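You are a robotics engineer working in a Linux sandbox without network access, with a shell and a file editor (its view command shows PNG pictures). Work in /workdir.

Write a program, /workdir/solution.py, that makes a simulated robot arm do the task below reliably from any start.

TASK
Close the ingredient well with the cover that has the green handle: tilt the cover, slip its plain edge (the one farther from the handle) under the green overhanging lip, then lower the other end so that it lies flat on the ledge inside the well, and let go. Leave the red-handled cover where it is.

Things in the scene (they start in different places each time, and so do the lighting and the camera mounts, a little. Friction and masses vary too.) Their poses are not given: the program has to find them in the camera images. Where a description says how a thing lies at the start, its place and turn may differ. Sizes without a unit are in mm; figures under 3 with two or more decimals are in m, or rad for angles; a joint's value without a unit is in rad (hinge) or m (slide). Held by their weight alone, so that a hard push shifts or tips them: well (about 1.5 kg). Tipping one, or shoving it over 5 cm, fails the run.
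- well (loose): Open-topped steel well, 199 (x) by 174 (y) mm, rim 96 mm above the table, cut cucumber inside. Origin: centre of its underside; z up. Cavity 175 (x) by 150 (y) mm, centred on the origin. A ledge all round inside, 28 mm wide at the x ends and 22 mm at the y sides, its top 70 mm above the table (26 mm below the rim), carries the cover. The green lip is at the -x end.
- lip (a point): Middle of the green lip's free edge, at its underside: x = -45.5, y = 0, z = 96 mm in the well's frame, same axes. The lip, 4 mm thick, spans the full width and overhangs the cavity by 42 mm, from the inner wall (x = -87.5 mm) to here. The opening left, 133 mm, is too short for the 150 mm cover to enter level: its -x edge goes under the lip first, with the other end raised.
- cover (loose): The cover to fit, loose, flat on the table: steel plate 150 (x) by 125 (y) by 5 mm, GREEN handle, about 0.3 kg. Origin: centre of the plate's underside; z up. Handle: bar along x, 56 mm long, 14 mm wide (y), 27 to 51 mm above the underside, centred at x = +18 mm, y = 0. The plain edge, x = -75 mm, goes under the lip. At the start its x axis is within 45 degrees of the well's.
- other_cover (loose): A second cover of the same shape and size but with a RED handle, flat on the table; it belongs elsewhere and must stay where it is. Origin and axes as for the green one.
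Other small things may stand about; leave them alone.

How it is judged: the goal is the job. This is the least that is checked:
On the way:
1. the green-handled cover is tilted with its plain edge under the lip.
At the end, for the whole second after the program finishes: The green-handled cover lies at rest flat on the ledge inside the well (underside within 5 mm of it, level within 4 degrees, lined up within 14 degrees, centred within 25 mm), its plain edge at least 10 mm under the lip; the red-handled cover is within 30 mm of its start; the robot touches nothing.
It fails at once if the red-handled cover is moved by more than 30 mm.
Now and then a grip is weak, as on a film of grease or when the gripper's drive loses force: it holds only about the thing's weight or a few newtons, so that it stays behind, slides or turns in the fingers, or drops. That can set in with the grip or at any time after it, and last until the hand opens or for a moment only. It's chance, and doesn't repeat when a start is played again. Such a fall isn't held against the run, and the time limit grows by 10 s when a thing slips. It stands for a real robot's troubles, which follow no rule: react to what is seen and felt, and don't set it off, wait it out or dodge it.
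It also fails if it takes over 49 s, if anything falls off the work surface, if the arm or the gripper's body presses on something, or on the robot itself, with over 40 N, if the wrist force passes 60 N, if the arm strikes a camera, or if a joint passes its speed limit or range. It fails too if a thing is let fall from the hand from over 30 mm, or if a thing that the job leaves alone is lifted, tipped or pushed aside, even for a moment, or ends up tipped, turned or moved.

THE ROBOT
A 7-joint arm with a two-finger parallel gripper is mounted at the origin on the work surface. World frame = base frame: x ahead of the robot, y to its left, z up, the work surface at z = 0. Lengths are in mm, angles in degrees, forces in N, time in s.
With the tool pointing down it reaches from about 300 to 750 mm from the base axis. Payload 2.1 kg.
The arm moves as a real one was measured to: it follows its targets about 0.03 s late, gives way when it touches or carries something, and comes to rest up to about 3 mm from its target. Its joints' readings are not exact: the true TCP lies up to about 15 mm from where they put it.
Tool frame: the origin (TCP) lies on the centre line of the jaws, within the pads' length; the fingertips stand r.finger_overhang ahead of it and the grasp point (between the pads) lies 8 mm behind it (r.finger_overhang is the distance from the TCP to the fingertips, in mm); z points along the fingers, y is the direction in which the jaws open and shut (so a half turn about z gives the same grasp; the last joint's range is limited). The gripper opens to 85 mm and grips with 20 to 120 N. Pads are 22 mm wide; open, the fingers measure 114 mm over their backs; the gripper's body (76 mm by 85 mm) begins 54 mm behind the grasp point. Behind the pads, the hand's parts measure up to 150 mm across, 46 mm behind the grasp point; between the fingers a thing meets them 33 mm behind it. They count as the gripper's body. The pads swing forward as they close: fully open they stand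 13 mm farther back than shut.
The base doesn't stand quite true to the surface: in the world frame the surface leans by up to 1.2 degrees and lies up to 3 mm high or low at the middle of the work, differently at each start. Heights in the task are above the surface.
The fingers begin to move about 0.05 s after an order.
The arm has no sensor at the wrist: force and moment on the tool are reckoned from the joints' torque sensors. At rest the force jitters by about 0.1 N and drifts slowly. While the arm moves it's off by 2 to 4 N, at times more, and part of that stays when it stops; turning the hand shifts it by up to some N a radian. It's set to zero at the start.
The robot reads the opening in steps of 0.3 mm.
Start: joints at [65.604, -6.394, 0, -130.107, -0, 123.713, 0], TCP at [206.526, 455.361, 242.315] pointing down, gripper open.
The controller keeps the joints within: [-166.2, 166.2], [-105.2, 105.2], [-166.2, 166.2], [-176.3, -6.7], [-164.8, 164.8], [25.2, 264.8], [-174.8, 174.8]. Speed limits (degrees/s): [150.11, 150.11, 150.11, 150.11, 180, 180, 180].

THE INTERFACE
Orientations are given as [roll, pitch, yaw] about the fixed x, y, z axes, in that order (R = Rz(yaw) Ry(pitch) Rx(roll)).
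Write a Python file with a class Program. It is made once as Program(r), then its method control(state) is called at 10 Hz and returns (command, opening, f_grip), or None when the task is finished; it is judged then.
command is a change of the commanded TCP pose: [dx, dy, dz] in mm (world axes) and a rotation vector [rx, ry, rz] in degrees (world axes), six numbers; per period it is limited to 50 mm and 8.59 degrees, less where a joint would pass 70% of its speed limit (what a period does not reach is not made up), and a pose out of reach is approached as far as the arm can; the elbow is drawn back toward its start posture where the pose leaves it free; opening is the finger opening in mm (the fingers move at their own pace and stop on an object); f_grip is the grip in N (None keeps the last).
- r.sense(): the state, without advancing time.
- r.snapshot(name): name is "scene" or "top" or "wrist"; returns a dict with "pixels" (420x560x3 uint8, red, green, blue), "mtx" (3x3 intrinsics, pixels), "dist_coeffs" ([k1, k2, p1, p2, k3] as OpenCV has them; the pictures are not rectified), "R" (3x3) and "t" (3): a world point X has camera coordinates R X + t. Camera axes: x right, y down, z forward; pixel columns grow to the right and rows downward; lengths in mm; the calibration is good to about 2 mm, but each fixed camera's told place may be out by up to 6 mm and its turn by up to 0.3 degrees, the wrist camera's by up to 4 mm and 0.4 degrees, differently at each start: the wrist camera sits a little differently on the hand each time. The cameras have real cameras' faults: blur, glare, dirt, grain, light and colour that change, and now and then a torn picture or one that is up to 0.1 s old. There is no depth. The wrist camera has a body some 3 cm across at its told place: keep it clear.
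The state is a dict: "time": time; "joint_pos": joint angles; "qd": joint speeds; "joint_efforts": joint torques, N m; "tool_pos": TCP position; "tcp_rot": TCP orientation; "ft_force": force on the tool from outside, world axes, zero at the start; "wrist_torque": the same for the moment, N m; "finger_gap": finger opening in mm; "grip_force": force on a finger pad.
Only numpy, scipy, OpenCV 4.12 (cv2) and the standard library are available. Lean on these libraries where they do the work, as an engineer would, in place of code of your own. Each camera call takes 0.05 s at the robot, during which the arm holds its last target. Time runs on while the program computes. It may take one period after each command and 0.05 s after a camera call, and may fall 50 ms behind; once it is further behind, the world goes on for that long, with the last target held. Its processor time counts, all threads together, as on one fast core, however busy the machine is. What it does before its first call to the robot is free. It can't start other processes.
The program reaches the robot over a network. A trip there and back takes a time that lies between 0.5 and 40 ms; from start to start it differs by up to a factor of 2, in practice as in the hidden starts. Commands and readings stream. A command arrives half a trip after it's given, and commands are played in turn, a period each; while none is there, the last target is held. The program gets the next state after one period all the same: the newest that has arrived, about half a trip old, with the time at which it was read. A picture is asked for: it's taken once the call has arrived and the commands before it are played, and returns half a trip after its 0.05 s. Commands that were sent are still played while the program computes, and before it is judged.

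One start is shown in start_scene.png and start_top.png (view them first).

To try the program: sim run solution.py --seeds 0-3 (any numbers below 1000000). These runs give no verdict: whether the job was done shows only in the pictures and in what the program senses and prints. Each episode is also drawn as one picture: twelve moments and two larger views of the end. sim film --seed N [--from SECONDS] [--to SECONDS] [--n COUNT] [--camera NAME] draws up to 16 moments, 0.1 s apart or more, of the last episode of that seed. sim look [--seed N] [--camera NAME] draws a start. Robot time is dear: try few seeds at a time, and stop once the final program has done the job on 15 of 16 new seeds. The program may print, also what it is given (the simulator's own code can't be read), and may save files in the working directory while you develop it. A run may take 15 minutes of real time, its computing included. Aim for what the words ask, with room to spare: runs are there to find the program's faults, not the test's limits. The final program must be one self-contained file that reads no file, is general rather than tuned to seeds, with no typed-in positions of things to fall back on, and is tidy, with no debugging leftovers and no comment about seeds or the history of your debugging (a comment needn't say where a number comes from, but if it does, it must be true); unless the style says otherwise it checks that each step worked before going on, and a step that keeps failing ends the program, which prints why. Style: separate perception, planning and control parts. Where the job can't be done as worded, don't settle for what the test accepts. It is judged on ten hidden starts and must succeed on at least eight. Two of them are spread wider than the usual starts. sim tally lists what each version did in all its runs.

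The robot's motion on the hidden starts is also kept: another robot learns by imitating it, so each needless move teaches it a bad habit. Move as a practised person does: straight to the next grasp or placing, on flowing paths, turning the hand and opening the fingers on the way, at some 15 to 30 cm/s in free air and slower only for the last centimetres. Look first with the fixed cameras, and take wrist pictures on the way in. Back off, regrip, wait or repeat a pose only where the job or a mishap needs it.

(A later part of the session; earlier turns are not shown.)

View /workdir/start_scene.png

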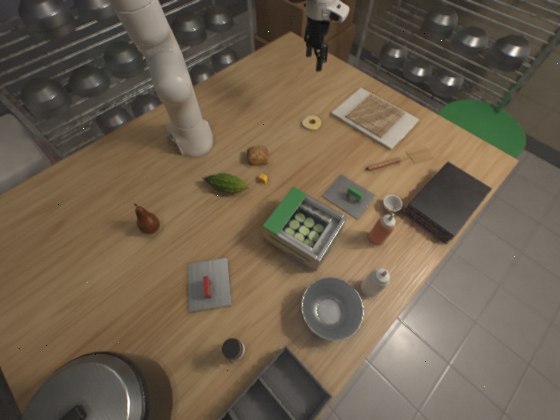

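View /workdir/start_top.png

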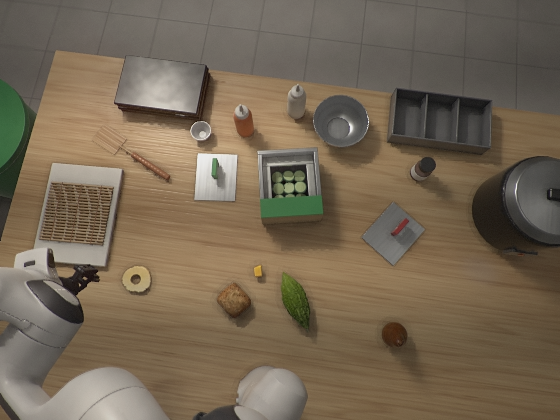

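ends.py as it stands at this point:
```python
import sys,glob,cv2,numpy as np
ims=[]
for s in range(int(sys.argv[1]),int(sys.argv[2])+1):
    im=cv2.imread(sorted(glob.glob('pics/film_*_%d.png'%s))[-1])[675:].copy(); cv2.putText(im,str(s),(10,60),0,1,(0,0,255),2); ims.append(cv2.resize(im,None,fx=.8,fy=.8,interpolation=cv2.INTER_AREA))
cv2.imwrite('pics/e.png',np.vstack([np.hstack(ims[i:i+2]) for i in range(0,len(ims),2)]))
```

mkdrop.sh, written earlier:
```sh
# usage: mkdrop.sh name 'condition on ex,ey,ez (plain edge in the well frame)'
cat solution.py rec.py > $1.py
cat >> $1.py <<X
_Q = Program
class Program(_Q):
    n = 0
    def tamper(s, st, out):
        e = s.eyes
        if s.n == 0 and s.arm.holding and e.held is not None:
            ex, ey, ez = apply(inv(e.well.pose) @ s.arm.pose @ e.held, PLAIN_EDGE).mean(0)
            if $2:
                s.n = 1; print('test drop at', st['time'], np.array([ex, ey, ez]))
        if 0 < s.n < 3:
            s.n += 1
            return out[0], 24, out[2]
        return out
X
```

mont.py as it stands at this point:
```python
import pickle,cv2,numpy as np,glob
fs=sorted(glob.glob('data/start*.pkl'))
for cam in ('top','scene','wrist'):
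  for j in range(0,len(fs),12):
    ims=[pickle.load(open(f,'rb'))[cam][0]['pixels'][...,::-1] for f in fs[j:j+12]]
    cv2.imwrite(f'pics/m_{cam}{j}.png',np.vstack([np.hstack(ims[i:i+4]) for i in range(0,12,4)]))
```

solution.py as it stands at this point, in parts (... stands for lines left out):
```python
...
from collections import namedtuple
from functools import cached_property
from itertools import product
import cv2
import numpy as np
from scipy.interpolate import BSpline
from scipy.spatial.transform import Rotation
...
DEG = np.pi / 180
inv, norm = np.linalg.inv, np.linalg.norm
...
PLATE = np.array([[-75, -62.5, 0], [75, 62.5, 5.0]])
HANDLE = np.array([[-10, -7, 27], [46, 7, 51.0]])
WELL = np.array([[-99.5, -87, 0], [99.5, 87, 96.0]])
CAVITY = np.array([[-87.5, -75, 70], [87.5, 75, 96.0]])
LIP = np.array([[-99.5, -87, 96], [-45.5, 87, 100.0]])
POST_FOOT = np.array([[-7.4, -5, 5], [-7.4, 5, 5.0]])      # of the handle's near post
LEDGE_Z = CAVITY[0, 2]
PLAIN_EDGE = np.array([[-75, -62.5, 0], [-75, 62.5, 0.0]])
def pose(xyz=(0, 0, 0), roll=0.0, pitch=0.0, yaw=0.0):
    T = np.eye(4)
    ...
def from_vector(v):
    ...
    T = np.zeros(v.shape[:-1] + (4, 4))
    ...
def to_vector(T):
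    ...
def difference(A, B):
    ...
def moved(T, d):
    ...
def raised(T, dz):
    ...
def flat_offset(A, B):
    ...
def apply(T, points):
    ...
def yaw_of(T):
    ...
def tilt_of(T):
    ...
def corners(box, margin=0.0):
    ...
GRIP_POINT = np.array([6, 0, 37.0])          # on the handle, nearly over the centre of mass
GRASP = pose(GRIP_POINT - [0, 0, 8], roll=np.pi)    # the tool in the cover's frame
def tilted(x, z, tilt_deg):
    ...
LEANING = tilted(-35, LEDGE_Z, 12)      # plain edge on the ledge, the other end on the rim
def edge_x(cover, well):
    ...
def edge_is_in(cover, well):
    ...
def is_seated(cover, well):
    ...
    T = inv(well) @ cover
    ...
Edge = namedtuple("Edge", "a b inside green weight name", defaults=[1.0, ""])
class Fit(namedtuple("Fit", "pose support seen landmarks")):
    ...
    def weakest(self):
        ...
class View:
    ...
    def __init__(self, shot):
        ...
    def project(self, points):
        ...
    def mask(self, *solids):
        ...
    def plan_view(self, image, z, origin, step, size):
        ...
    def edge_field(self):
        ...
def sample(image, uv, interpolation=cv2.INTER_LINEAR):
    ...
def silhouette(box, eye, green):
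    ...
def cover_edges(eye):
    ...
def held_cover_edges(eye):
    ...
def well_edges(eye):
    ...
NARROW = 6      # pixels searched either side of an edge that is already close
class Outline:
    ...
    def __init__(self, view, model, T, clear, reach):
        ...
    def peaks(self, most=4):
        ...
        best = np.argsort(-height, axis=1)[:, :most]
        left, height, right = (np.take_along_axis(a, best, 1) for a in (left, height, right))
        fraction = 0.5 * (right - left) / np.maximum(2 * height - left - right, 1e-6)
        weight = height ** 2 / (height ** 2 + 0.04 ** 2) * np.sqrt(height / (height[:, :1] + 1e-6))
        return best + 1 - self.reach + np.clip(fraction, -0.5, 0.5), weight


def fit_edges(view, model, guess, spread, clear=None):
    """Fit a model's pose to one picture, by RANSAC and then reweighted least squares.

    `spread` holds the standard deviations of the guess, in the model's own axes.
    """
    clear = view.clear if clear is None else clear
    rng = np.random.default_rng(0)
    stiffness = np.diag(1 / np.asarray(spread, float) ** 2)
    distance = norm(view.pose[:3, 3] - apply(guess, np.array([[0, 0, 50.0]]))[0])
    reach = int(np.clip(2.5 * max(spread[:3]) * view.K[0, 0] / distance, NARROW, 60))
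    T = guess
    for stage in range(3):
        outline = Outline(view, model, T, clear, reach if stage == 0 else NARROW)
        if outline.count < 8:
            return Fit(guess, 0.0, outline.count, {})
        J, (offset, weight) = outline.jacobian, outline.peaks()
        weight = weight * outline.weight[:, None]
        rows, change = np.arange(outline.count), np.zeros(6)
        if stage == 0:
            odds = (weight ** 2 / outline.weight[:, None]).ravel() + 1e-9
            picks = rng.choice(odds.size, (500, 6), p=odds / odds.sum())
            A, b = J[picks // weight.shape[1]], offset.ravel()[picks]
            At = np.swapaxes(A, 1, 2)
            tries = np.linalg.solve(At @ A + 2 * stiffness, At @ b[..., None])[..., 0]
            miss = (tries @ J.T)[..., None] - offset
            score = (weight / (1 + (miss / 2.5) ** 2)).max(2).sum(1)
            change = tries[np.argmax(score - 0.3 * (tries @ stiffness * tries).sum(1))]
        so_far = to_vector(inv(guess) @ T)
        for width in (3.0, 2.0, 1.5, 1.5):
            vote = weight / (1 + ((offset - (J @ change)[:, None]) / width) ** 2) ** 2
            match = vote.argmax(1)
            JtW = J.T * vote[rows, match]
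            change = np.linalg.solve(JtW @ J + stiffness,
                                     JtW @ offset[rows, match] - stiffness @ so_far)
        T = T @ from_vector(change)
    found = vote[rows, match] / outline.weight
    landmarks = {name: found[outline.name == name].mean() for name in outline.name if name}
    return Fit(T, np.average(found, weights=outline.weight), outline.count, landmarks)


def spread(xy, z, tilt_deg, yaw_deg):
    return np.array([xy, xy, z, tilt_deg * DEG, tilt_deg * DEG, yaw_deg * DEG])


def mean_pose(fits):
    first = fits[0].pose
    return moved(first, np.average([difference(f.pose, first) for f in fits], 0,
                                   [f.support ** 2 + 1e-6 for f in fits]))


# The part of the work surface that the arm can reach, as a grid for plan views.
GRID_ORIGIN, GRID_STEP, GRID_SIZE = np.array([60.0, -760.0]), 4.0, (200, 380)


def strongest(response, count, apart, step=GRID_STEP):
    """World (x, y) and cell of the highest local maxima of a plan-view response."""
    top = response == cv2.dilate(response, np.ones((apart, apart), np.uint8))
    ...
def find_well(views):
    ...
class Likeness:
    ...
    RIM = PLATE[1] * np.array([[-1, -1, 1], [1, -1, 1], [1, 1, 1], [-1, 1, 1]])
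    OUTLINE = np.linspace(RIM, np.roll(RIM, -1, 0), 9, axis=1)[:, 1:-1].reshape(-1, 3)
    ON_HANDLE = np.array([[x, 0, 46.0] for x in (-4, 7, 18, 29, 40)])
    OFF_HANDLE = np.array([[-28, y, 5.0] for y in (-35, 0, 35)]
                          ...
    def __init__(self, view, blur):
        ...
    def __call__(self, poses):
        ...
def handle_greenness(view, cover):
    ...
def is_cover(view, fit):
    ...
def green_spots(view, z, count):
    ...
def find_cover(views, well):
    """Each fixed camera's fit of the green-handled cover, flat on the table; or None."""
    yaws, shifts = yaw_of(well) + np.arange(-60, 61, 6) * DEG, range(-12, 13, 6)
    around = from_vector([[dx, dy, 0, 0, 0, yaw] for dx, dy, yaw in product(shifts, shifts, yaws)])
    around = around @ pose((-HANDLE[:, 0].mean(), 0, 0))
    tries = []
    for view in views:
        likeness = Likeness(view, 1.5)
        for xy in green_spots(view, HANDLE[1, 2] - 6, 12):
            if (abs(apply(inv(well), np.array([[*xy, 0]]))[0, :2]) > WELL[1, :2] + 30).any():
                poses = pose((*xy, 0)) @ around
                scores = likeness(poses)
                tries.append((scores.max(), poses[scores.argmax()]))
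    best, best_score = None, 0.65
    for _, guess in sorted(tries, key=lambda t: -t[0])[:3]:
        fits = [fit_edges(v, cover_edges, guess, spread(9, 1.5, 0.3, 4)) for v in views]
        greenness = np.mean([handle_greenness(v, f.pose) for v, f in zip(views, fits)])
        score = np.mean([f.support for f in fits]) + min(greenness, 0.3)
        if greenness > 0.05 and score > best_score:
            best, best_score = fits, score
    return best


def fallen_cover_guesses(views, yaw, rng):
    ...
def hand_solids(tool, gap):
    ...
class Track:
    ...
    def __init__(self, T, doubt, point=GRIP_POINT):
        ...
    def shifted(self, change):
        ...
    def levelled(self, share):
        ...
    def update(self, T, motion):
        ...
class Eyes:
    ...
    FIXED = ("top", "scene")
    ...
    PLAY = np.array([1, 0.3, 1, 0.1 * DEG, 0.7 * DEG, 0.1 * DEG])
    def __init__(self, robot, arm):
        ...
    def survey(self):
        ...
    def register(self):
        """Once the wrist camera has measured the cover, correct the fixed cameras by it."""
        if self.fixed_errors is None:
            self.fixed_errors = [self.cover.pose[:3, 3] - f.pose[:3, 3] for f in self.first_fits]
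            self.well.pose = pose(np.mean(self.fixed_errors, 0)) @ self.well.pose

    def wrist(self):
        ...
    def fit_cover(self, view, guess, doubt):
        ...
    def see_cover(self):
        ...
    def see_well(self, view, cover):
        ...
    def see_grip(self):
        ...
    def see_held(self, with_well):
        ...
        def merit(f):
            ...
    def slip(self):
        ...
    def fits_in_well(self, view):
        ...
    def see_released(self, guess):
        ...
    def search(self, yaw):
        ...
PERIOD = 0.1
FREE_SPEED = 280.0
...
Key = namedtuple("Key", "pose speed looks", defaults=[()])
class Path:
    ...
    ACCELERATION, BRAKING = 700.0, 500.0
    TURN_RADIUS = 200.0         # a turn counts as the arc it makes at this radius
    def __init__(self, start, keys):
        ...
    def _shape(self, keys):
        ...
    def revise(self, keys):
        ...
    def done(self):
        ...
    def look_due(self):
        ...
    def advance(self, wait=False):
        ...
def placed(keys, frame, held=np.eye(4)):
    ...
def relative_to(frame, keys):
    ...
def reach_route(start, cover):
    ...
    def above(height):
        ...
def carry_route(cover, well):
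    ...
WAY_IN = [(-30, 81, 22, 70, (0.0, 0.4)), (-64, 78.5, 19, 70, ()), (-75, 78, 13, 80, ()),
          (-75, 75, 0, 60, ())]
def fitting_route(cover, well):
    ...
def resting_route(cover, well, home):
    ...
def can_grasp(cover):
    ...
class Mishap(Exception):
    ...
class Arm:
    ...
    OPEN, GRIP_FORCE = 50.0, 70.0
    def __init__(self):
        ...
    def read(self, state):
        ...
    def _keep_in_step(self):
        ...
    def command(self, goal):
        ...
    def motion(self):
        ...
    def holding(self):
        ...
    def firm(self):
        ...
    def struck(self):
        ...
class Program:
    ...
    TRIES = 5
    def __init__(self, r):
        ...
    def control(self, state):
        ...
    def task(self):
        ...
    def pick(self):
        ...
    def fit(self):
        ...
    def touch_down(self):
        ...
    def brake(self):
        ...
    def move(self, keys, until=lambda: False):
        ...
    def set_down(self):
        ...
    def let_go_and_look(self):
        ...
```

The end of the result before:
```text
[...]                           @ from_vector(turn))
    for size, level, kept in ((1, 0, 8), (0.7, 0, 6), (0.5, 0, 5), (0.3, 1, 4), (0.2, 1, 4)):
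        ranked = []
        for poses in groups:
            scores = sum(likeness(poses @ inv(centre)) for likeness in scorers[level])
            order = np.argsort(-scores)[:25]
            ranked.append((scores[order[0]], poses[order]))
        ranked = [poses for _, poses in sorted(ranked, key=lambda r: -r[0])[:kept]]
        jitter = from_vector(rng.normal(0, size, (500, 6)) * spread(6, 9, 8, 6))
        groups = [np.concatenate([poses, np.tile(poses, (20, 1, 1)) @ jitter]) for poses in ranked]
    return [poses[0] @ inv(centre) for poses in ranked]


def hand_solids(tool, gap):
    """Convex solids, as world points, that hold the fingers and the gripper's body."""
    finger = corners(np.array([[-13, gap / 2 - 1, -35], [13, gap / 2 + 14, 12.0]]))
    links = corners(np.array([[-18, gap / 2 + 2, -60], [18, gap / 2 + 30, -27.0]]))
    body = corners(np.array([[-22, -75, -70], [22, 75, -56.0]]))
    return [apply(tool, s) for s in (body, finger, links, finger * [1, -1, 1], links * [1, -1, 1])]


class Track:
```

```bash
cd /workdir; python3 - <<'E'
exec(open('ed.py').read())
rep('''        greenness = np.mean([handle_greenness(v, f.pose) for v, f in zip(views, fits)])
        score = np.mean([f.support for f in fits]) + min(greenness, 0.3)
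''','''        greenness = np.average([handle_greenness(v, f.pose) for v, f in zip(views, fits)],
                               weights=trust(fits))
        score = np.average([f.support for f in fits], weights=trust(fits)) + min(greenness, 0.3)
''')
between('def mean_pose','# The part of the work','''def trust(fits):
    """Weights for the cameras' fits of one thing: a hidden or dazzled view counts little."""
    return [f.support ** 3 + 1e-6 for f in fits]


def mean_pose(fits):
    first = fits[0].pose
    return moved(first, np.average([difference(f.pose, first) for f in fits], 0, trust(fits)))


''')
rep('''            self.well.pose = pose(np.mean(self.fixed_errors, 0)) @ self.well.pose
''','''            error = np.average(self.fixed_errors, 0, trust(self.first_fits))
            self.well.pose = pose(error) @ self.well.pose
''')
rep("def fit_edges(view, model, guess, spread, clear=None)","def fit_edges(view, model, guess, doubt, clear=None)")
rep("`spread` holds","`doubt` holds")
rep("np.asarray(spread, float)","np.asarray(doubt, float)")
rep("max(spread[:3])","max(doubt[:3])")
rep('''def spread(xy, z, tilt_deg, yaw_deg):
''','''def spread(xy, z, tilt_deg, yaw_deg):
    """The standard deviations of a guessed pose."""
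''')
save()
E
OPENBLAS_NUM_THREADS=1 python3 - <<'E'
import pickle,glob,time
from solution import *
for f in sorted(glob.glob('data/start*.pkl')):
    d=pickle.load(open(f,'rb')); vs=[View(d[n][0]) for n in ('top','scene')]; w=find_well(vs); c=find_cover(vs,mean_pose(w)); out=[np.round(mean_pose(c)[:2,3])]
    for j,n in enumerate(('top','scene')):
        x=dict(d[n][0]); p=x['pixels'].copy(); uv=vs[j].project(c[j].pose[None,:3,3])[0].astype(int); cv2.circle(p,(int(uv[0])+10,int(uv[1])),32,(190,190,185),-1); x['pixels']=p
        v2=list(vs); v2[j]=View(x); c2=find_cover(v2,mean_pose(w)); out.append(c2 and round(norm(flat_offset(mean_pose(c2),mean_pose(c)))))
    print(*out,end=' | ')
E
echo; python3 -c "print([(i+1,len(l)) for i,l in enumerate(open('solution.py')) if len(l)>101])"
```

```text
[ 476. -186.] 2 1 | [ 472. -434.] 6 6 | [ 614. -303.] 1 1 | [ 533. -379.] 3 2 | [374. 386.] 6 6 | [354. 256.] 2 1 | [510. 345.] 7 4 | [ 434. -338.] 1 1 | [516. 324.] 2 2 | [402. 335.] None 2 | [ 382. -361.] 2 3 | [414. 242.] 6 5 | [421. 271.] 9 5 | [ 414. -217.] 5 5 | [404. 227.] 1 0 | [451. 374.] 1 1 | [ 366. -363.] 6 7 | [442. 250.] 6 1 | [489. 342.] 2 2 | [458. 367.] 6 5 | [514. 342.] 3 2 | [506. 311.] 5 5 | [448. 235.] 1 1 | [ 432. -390.] 3 4 | 
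[]
```

```bash
cd /workdir; md5sum solution.py; sim run solution.py --seeds 200-207 | grep -v -e printed -e drawn; python3 ends.py 200 207
```

View /workdir/pics/e.png

```text
2fb6c0c3cc2d6bcea71bca40b1462927  solution.py
seed 200: ran (12.05 s, 0.83 s of it while the program computed)
  peaks (forces smoothed over 0.04 s; joint_speed as a share of its limit): {'wrist_N': 5.55, 'joint_speed': 0.31}
    Done: the cover lies on the ledge, under the lip.
seed 201: ran (12.87 s, 1.48 s of it while the program computed)
  peaks (forces smoothed over 0.04 s; joint_speed as a share of its limit): {'wrist_N': 5.72, 'joint_speed': 0.27}
    Done: the cover lies on the ledge, under the lip.
seed 202: ran (14.03 s, 1.79 s of it while the program computed)
  peaks (forces smoothed over 0.04 s; joint_speed as a share of its limit): {'wrist_N': 5.49, 'joint_speed': 0.29}
    Done: the cover lies on the ledge, under the lip.
seed 203: ran (12.45 s, 1.23 s of it while the program computed)
  peaks (forces smoothed over 0.04 s; joint_speed as a share of its limit): {'wrist_N': 6.33, 'joint_speed': 0.26}
    Done: the cover lies on the ledge, under the lip.
seed 204: ran (11.51 s, 0.15 s of it while the program computed)
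  peaks (forces smoothed over 0.04 s; joint_speed as a share of its limit): {'wrist_N': 5.28, 'joint_speed': 0.33}
    Done: the cover lies on the ledge, under the lip.
seed 205: ran (12.67 s, 0.68 s of it while the program computed)
  peaks (forces smoothed over 0.04 s; joint_speed as a share of its limit): {'wrist_N': 5.44, 'joint_speed': 0.26}
    Done: the cover lies on the ledge, under the lip.
seed 206: ran (13.4 s, 0.88 s of it while the program computed)
  peaks (forces smoothed over 0.04 s; joint_speed as a share of its limit): {'wrist_N': 7.68, 'joint_speed': 0.28}
    Done: the cover lies on the ledge, under the lip.
seed 207: ran (14.03 s, 1.59 s of it while the program computed)
  peaks (forces smoothed over 0.04 s; joint_speed as a share of its limit): {'wrist_N': 5.64, 'joint_speed': 0.34}
    Done: the cover lies on the ledge, under the lip.
8 run
```

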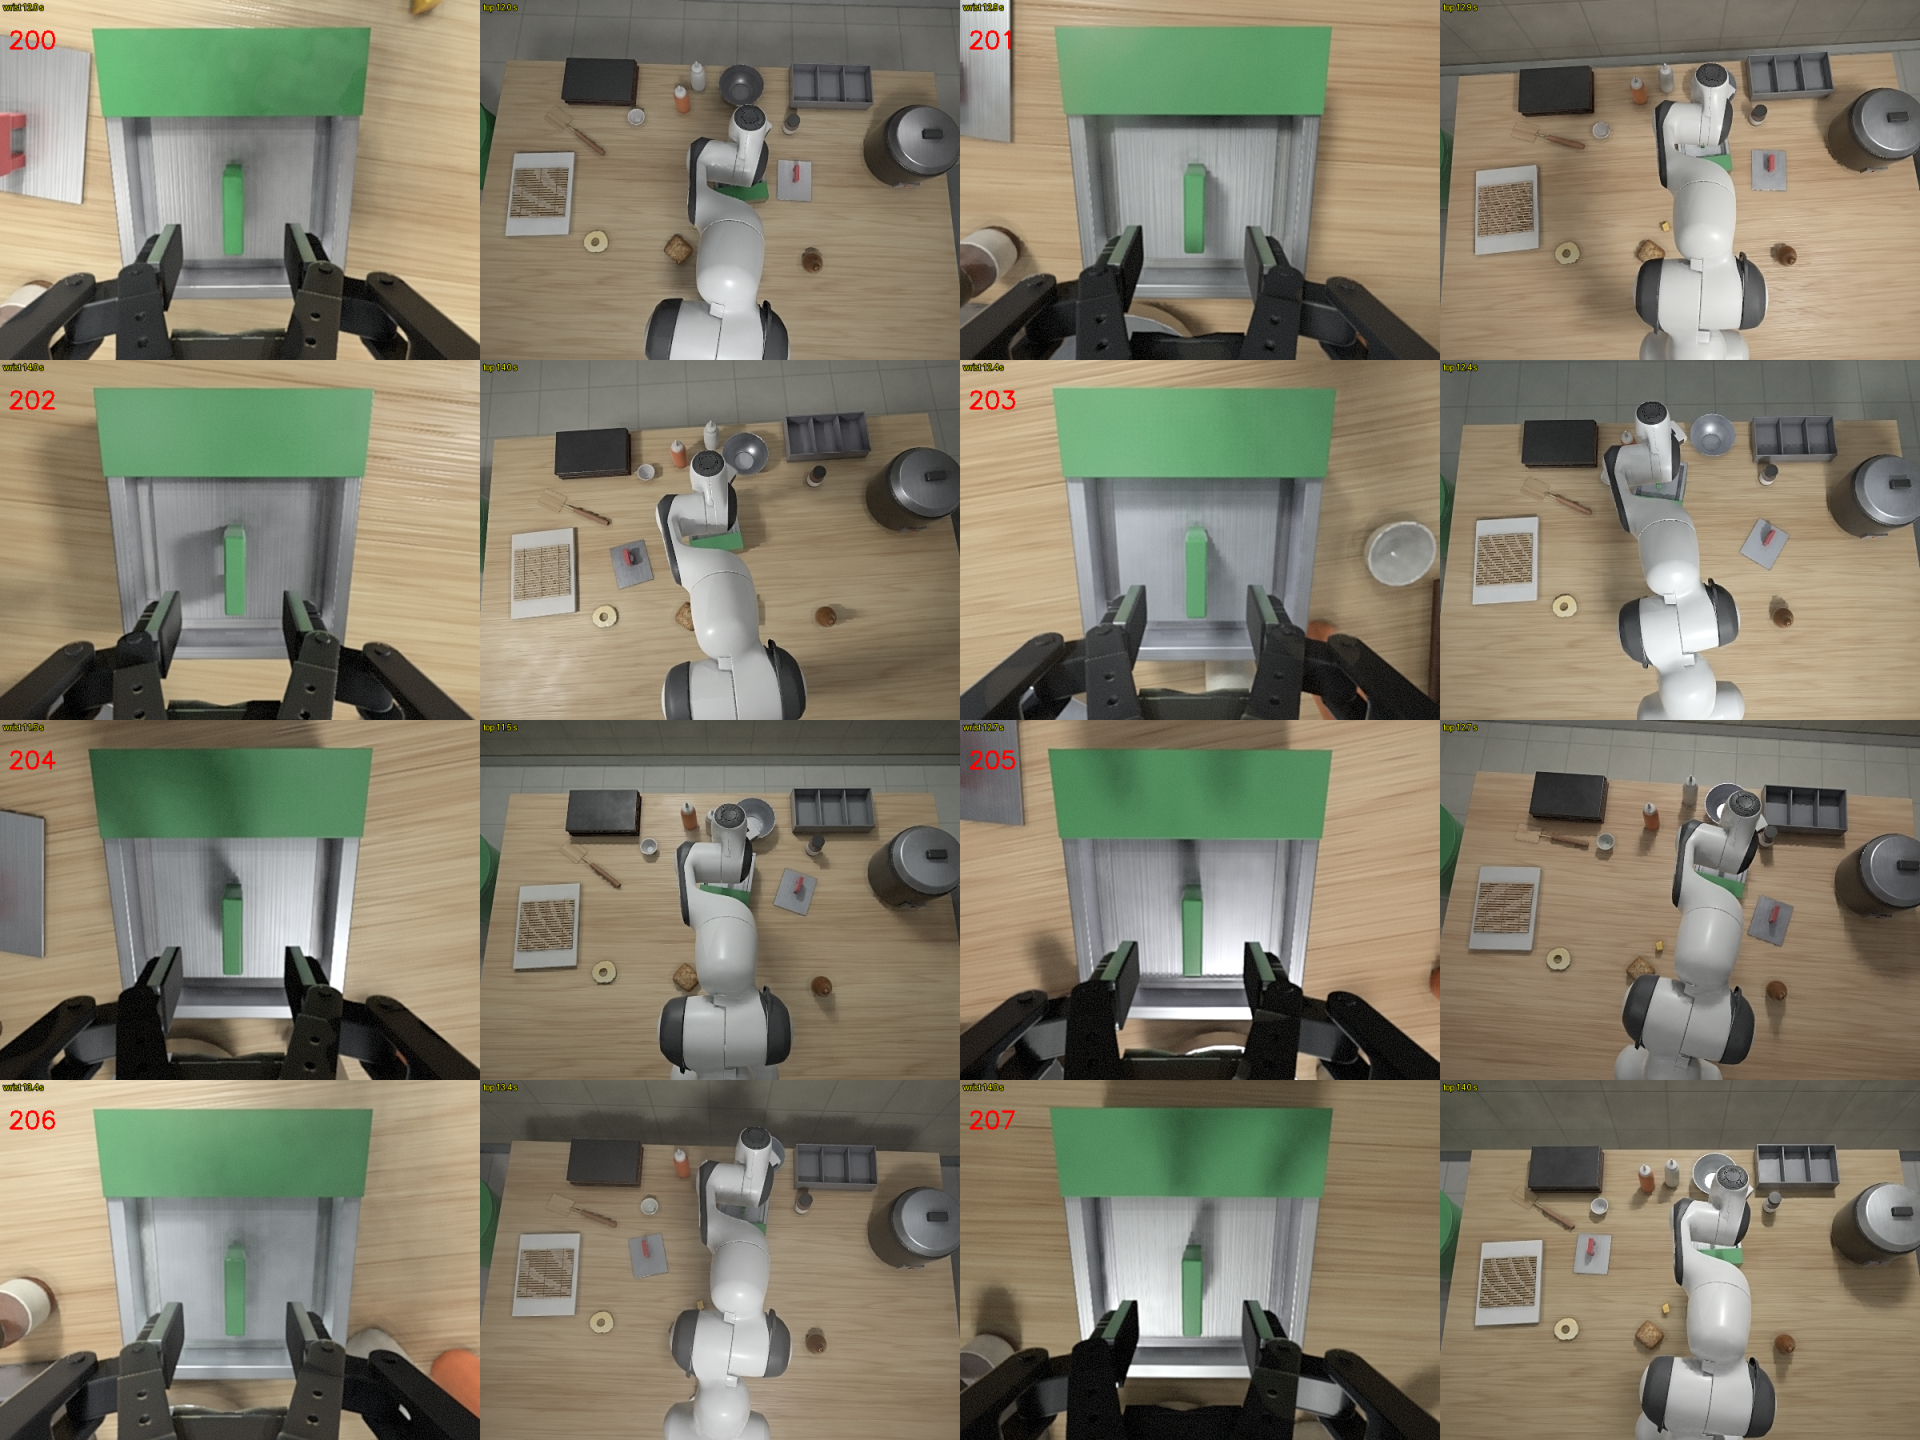

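```bash
cd /workdir; sim run solution.py --seeds 208-215 | grep -v -e printed -e drawn; python3 ends.py 208 215; sim tally | cut -c1-190; sim film --seed 204 --from 6.2 --to 10 --n 12 --camera wrist; md5sum solution.py
```

View /workdir/pics/e.png

```text
seed 208: ran (13.52 s, 1.22 s of it while the program computed)
  peaks (forces smoothed over 0.04 s; joint_speed as a share of its limit): {'wrist_N': 6.02, 'joint_speed': 0.25}
    Done: the cover lies on the ledge, under the lip.
seed 209: ran (14.11 s, 1.52 s of it while the program computed)
  peaks (forces smoothed over 0.04 s; joint_speed as a share of its limit): {'wrist_N': 5.98, 'joint_speed': 0.37}
    Done: the cover lies on the ledge, under the lip.
seed 210: ran (13.29 s, 0.88 s of it while the program computed)
  peaks (forces smoothed over 0.04 s; joint_speed as a share of its limit): {'wrist_N': 6.44, 'joint_speed': 0.25}
    Done: the cover lies on the ledge, under the lip.
seed 211: ran (12.89 s, 1.55 s of it while the program computed)
  peaks (forces smoothed over 0.04 s; joint_speed as a share of its limit): {'wrist_N': 6.59, 'joint_speed': 0.34}
    Done: the cover lies on the ledge, under the lip.
seed 212: ran (12.76 s, 0.12 s of it while the program computed)
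  peaks (forces smoothed over 0.04 s; joint_speed as a share of its limit): {'wrist_N': 6.72, 'joint_speed': 0.31}
    Done: the cover lies on the ledge, under the lip.
seed 213: ran (11.35 s, 0.16 s of it while the program computed)
  peaks (forces smoothed over 0.04 s; joint_speed as a share of its limit): {'wrist_N': 5.53, 'joint_speed': 0.32}
    Done: the cover lies on the ledge, under the lip.
seed 214: ran (13.64 s, 0.42 s of it while the program computed)
  peaks (forces smoothed over 0.04 s; joint_speed as a share of its limit): {'wrist_N': 5.33, 'joint_speed': 0.25}
    Done: the cover lies on the ledge, under the lip.
seed 215: ran (11.47 s, 0.38 s of it while the program computed)
  peaks (forces smoothed over 0.04 s; joint_speed as a share of its limit): {'wrist_N': 5.81, 'joint_speed': 0.27}
    Done: the cover lies on the ledge, under the lip.
8 run
versions 1-12: 46 runs
version 13, drop16.py: 1 runs, on seeds 16; peak wrist force 6 N, highest fall 30 mm, largest shift of a thing to be left alone 0 mm
version 14, drop17.py: 1 runs, on seeds 17; peak wrist force 6 N, highest fall 32 mm, largest shift of a thing to be left alone 0 mm
version 15, drop18.py: 1 runs, on seeds 18; peak wrist force 23 N, highest fall 36 mm, largest shift of a thing to be left alone 0 mm
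version 16, drop19.py: 1 runs, on seeds 19; peak wrist force 6 N, highest fall 16 mm, largest shift of a thing to be left alone 0 mm
version 17, drop20.py: 1 runs, on seeds 20; peak wrist force 6 N, highest fall 53 mm, largest shift of a thing to be left alone 0 mm
version 18, drop21.py: 1 runs, on seeds 21; peak wrist force 6 N, highest fall 33 mm, largest shift of a thing to be left alone 0 mm
version 19, drop22.py: 1 runs, on seeds 22; peak wrist force 6 N, highest fall 33 mm, largest shift of a thing to be left alone 0 mm
version 20, drop23.py: 1 runs, on seeds 23; peak wrist force 12 N, highest fall 12 mm, largest shift of a thing to be left alone 0 mm
version 21, drop24.py: 1 runs, on seeds 24; peak wrist force 6 N, highest fall 35 mm, largest shift of a thing to be left alone 0 mm
version 22, solution.py: 8 runs, on seeds 100-107; peak wrist force 6 N, highest fall 0 mm, largest shift of a thing to be left alone 0 mm
version 23, dev.py: 4 runs, on seeds 108-111; peak wrist force 6 N, highest fall 0 mm, largest shift of a thing to be left alone 0 mm
version 24, solution.py as it stands: 16 runs, on seeds 200-215; peak wrist force 8 N, highest fall 0 mm, largest shift of a thing to be left alone 0 mm
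picture: /workdir/pics/part_0_204.png
2fb6c0c3cc2d6bcea71bca40b1462927  solution.py
```

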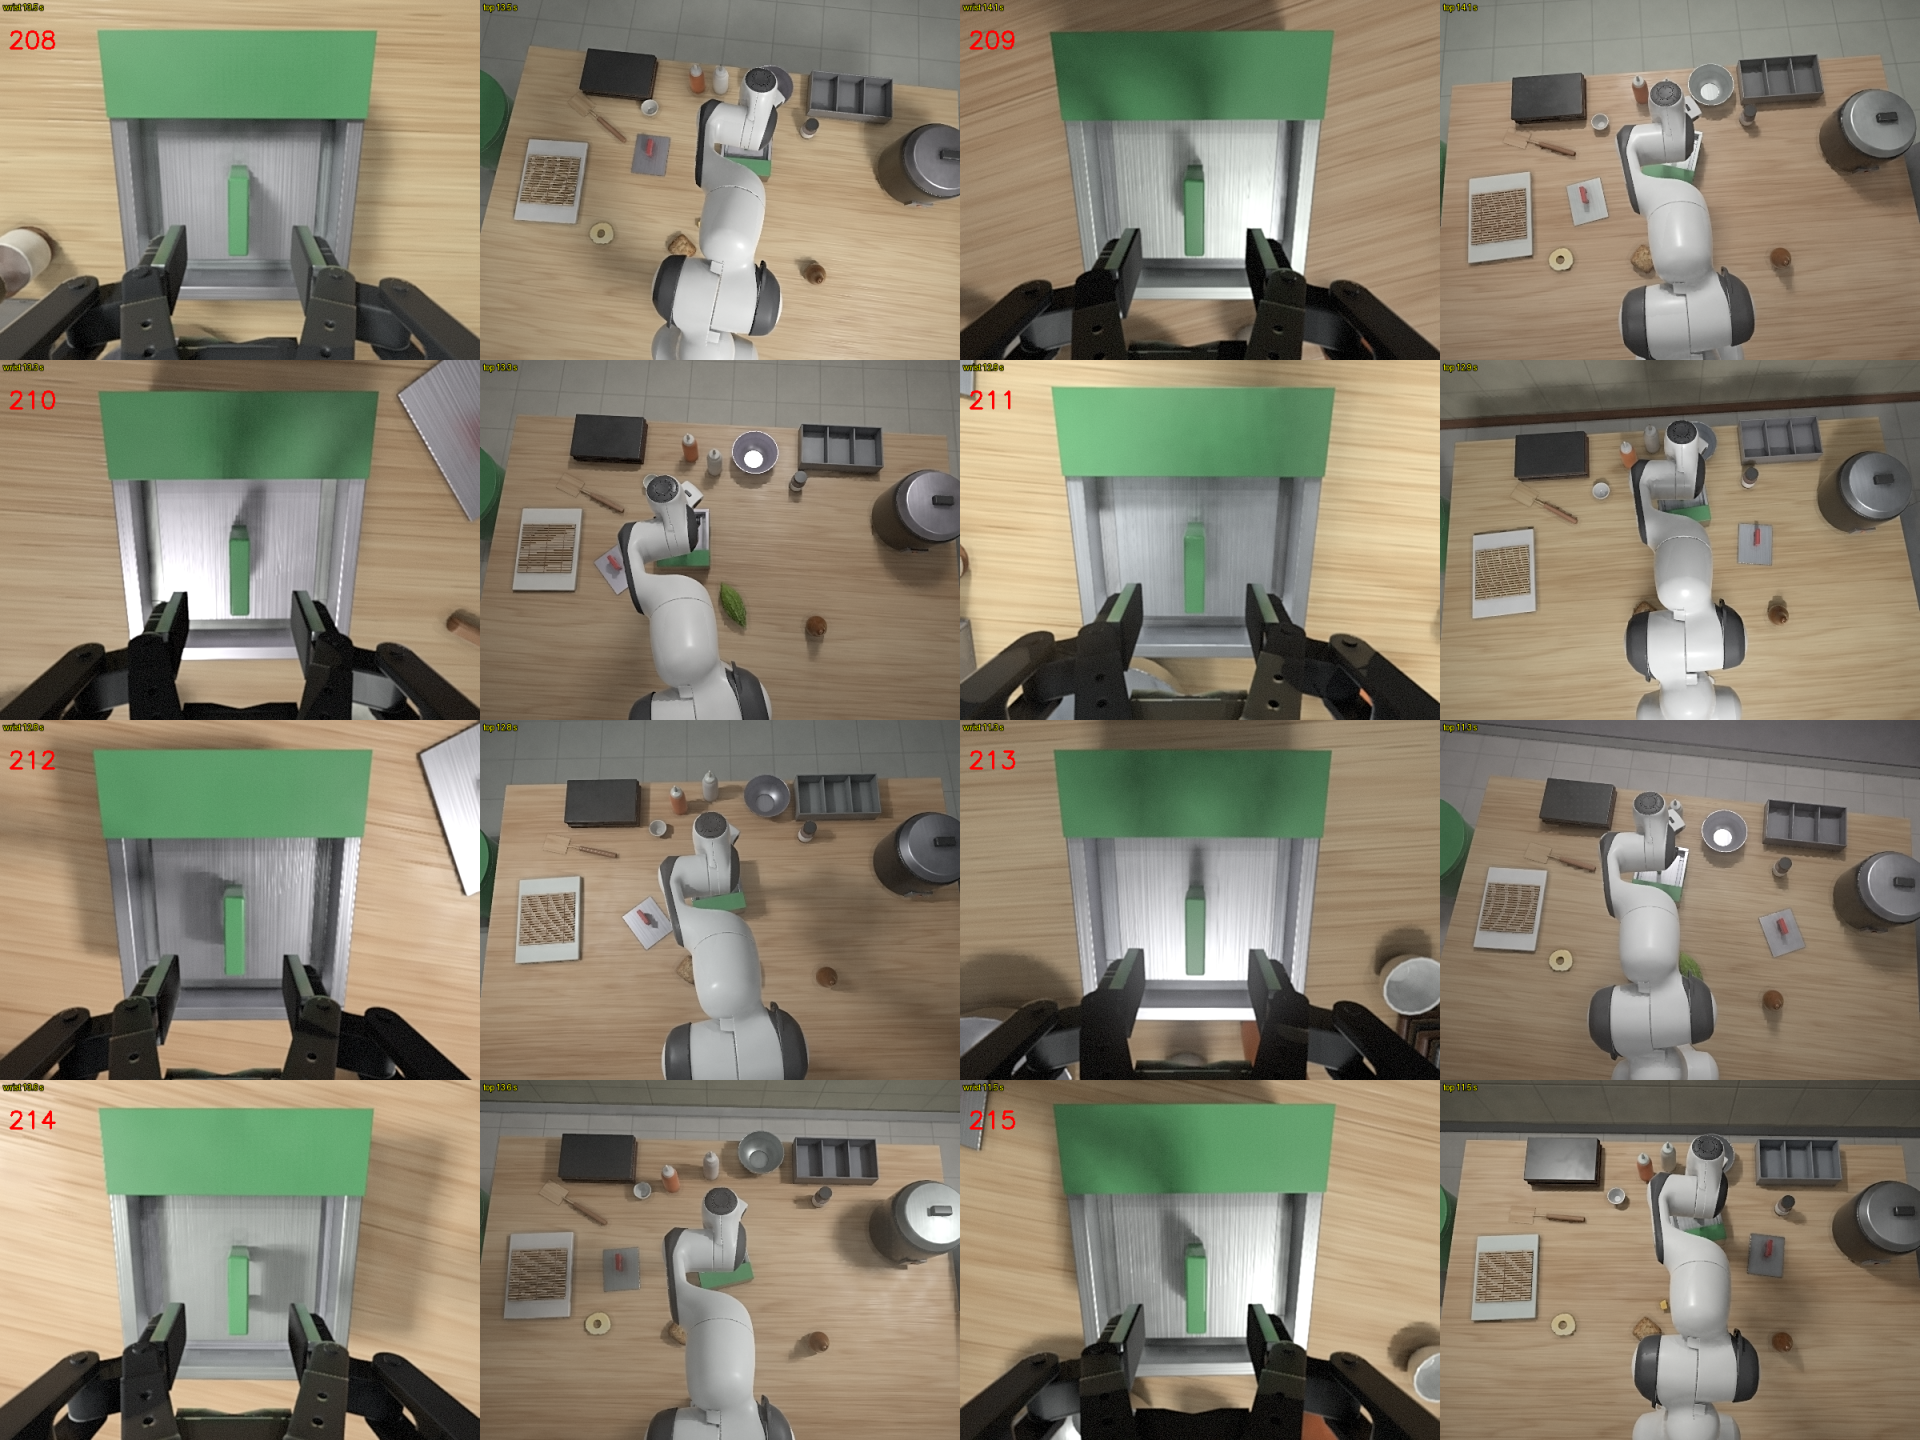

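View /workdir/pics/part_0_204.png

```bash
cd /workdir; mkdir -p dev && mv data drop*.py dev.py ed.py grab.py mont.py crop.py meas.py p1.py p2a.py prof.py rec.py replay.py re.py.txt rw*.py show.py t1.py trk.py ts.py ends.py mkdrop.sh out.txt dev/; rm -rf __pycache__; ls; md5sum solution.py
```

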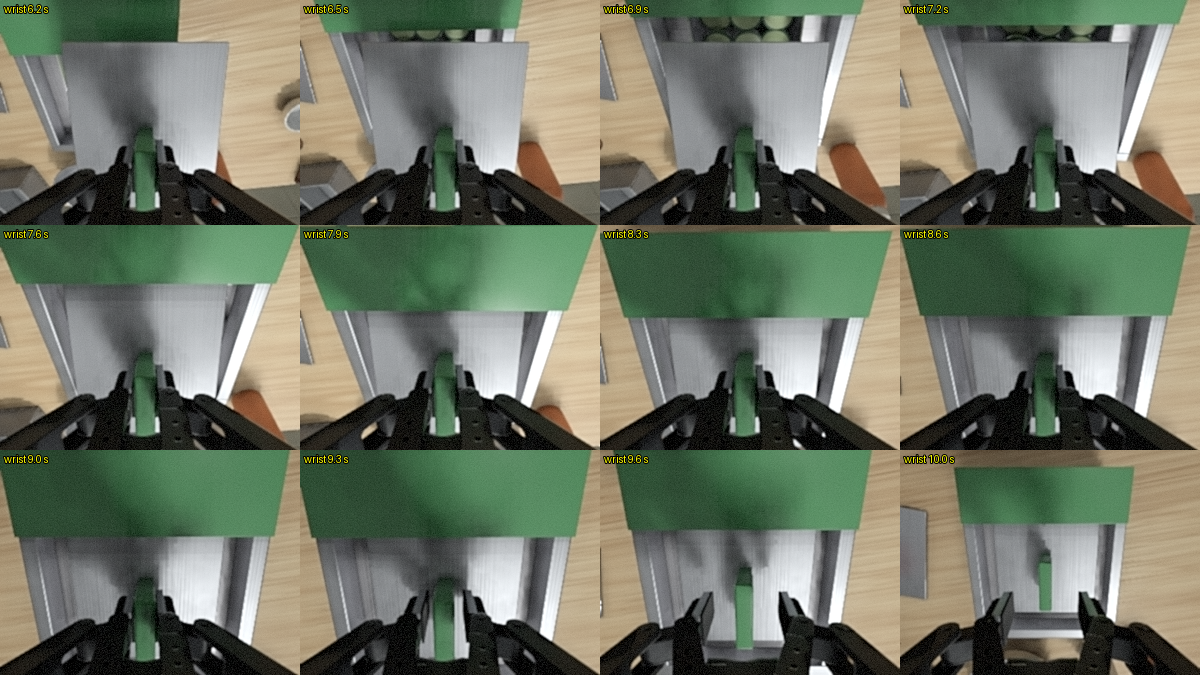

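```text
dev
pics
solution.py
start_scene.png
start_top.png
2fb6c0c3cc2d6bcea71bca40b1462927  solution.py
```

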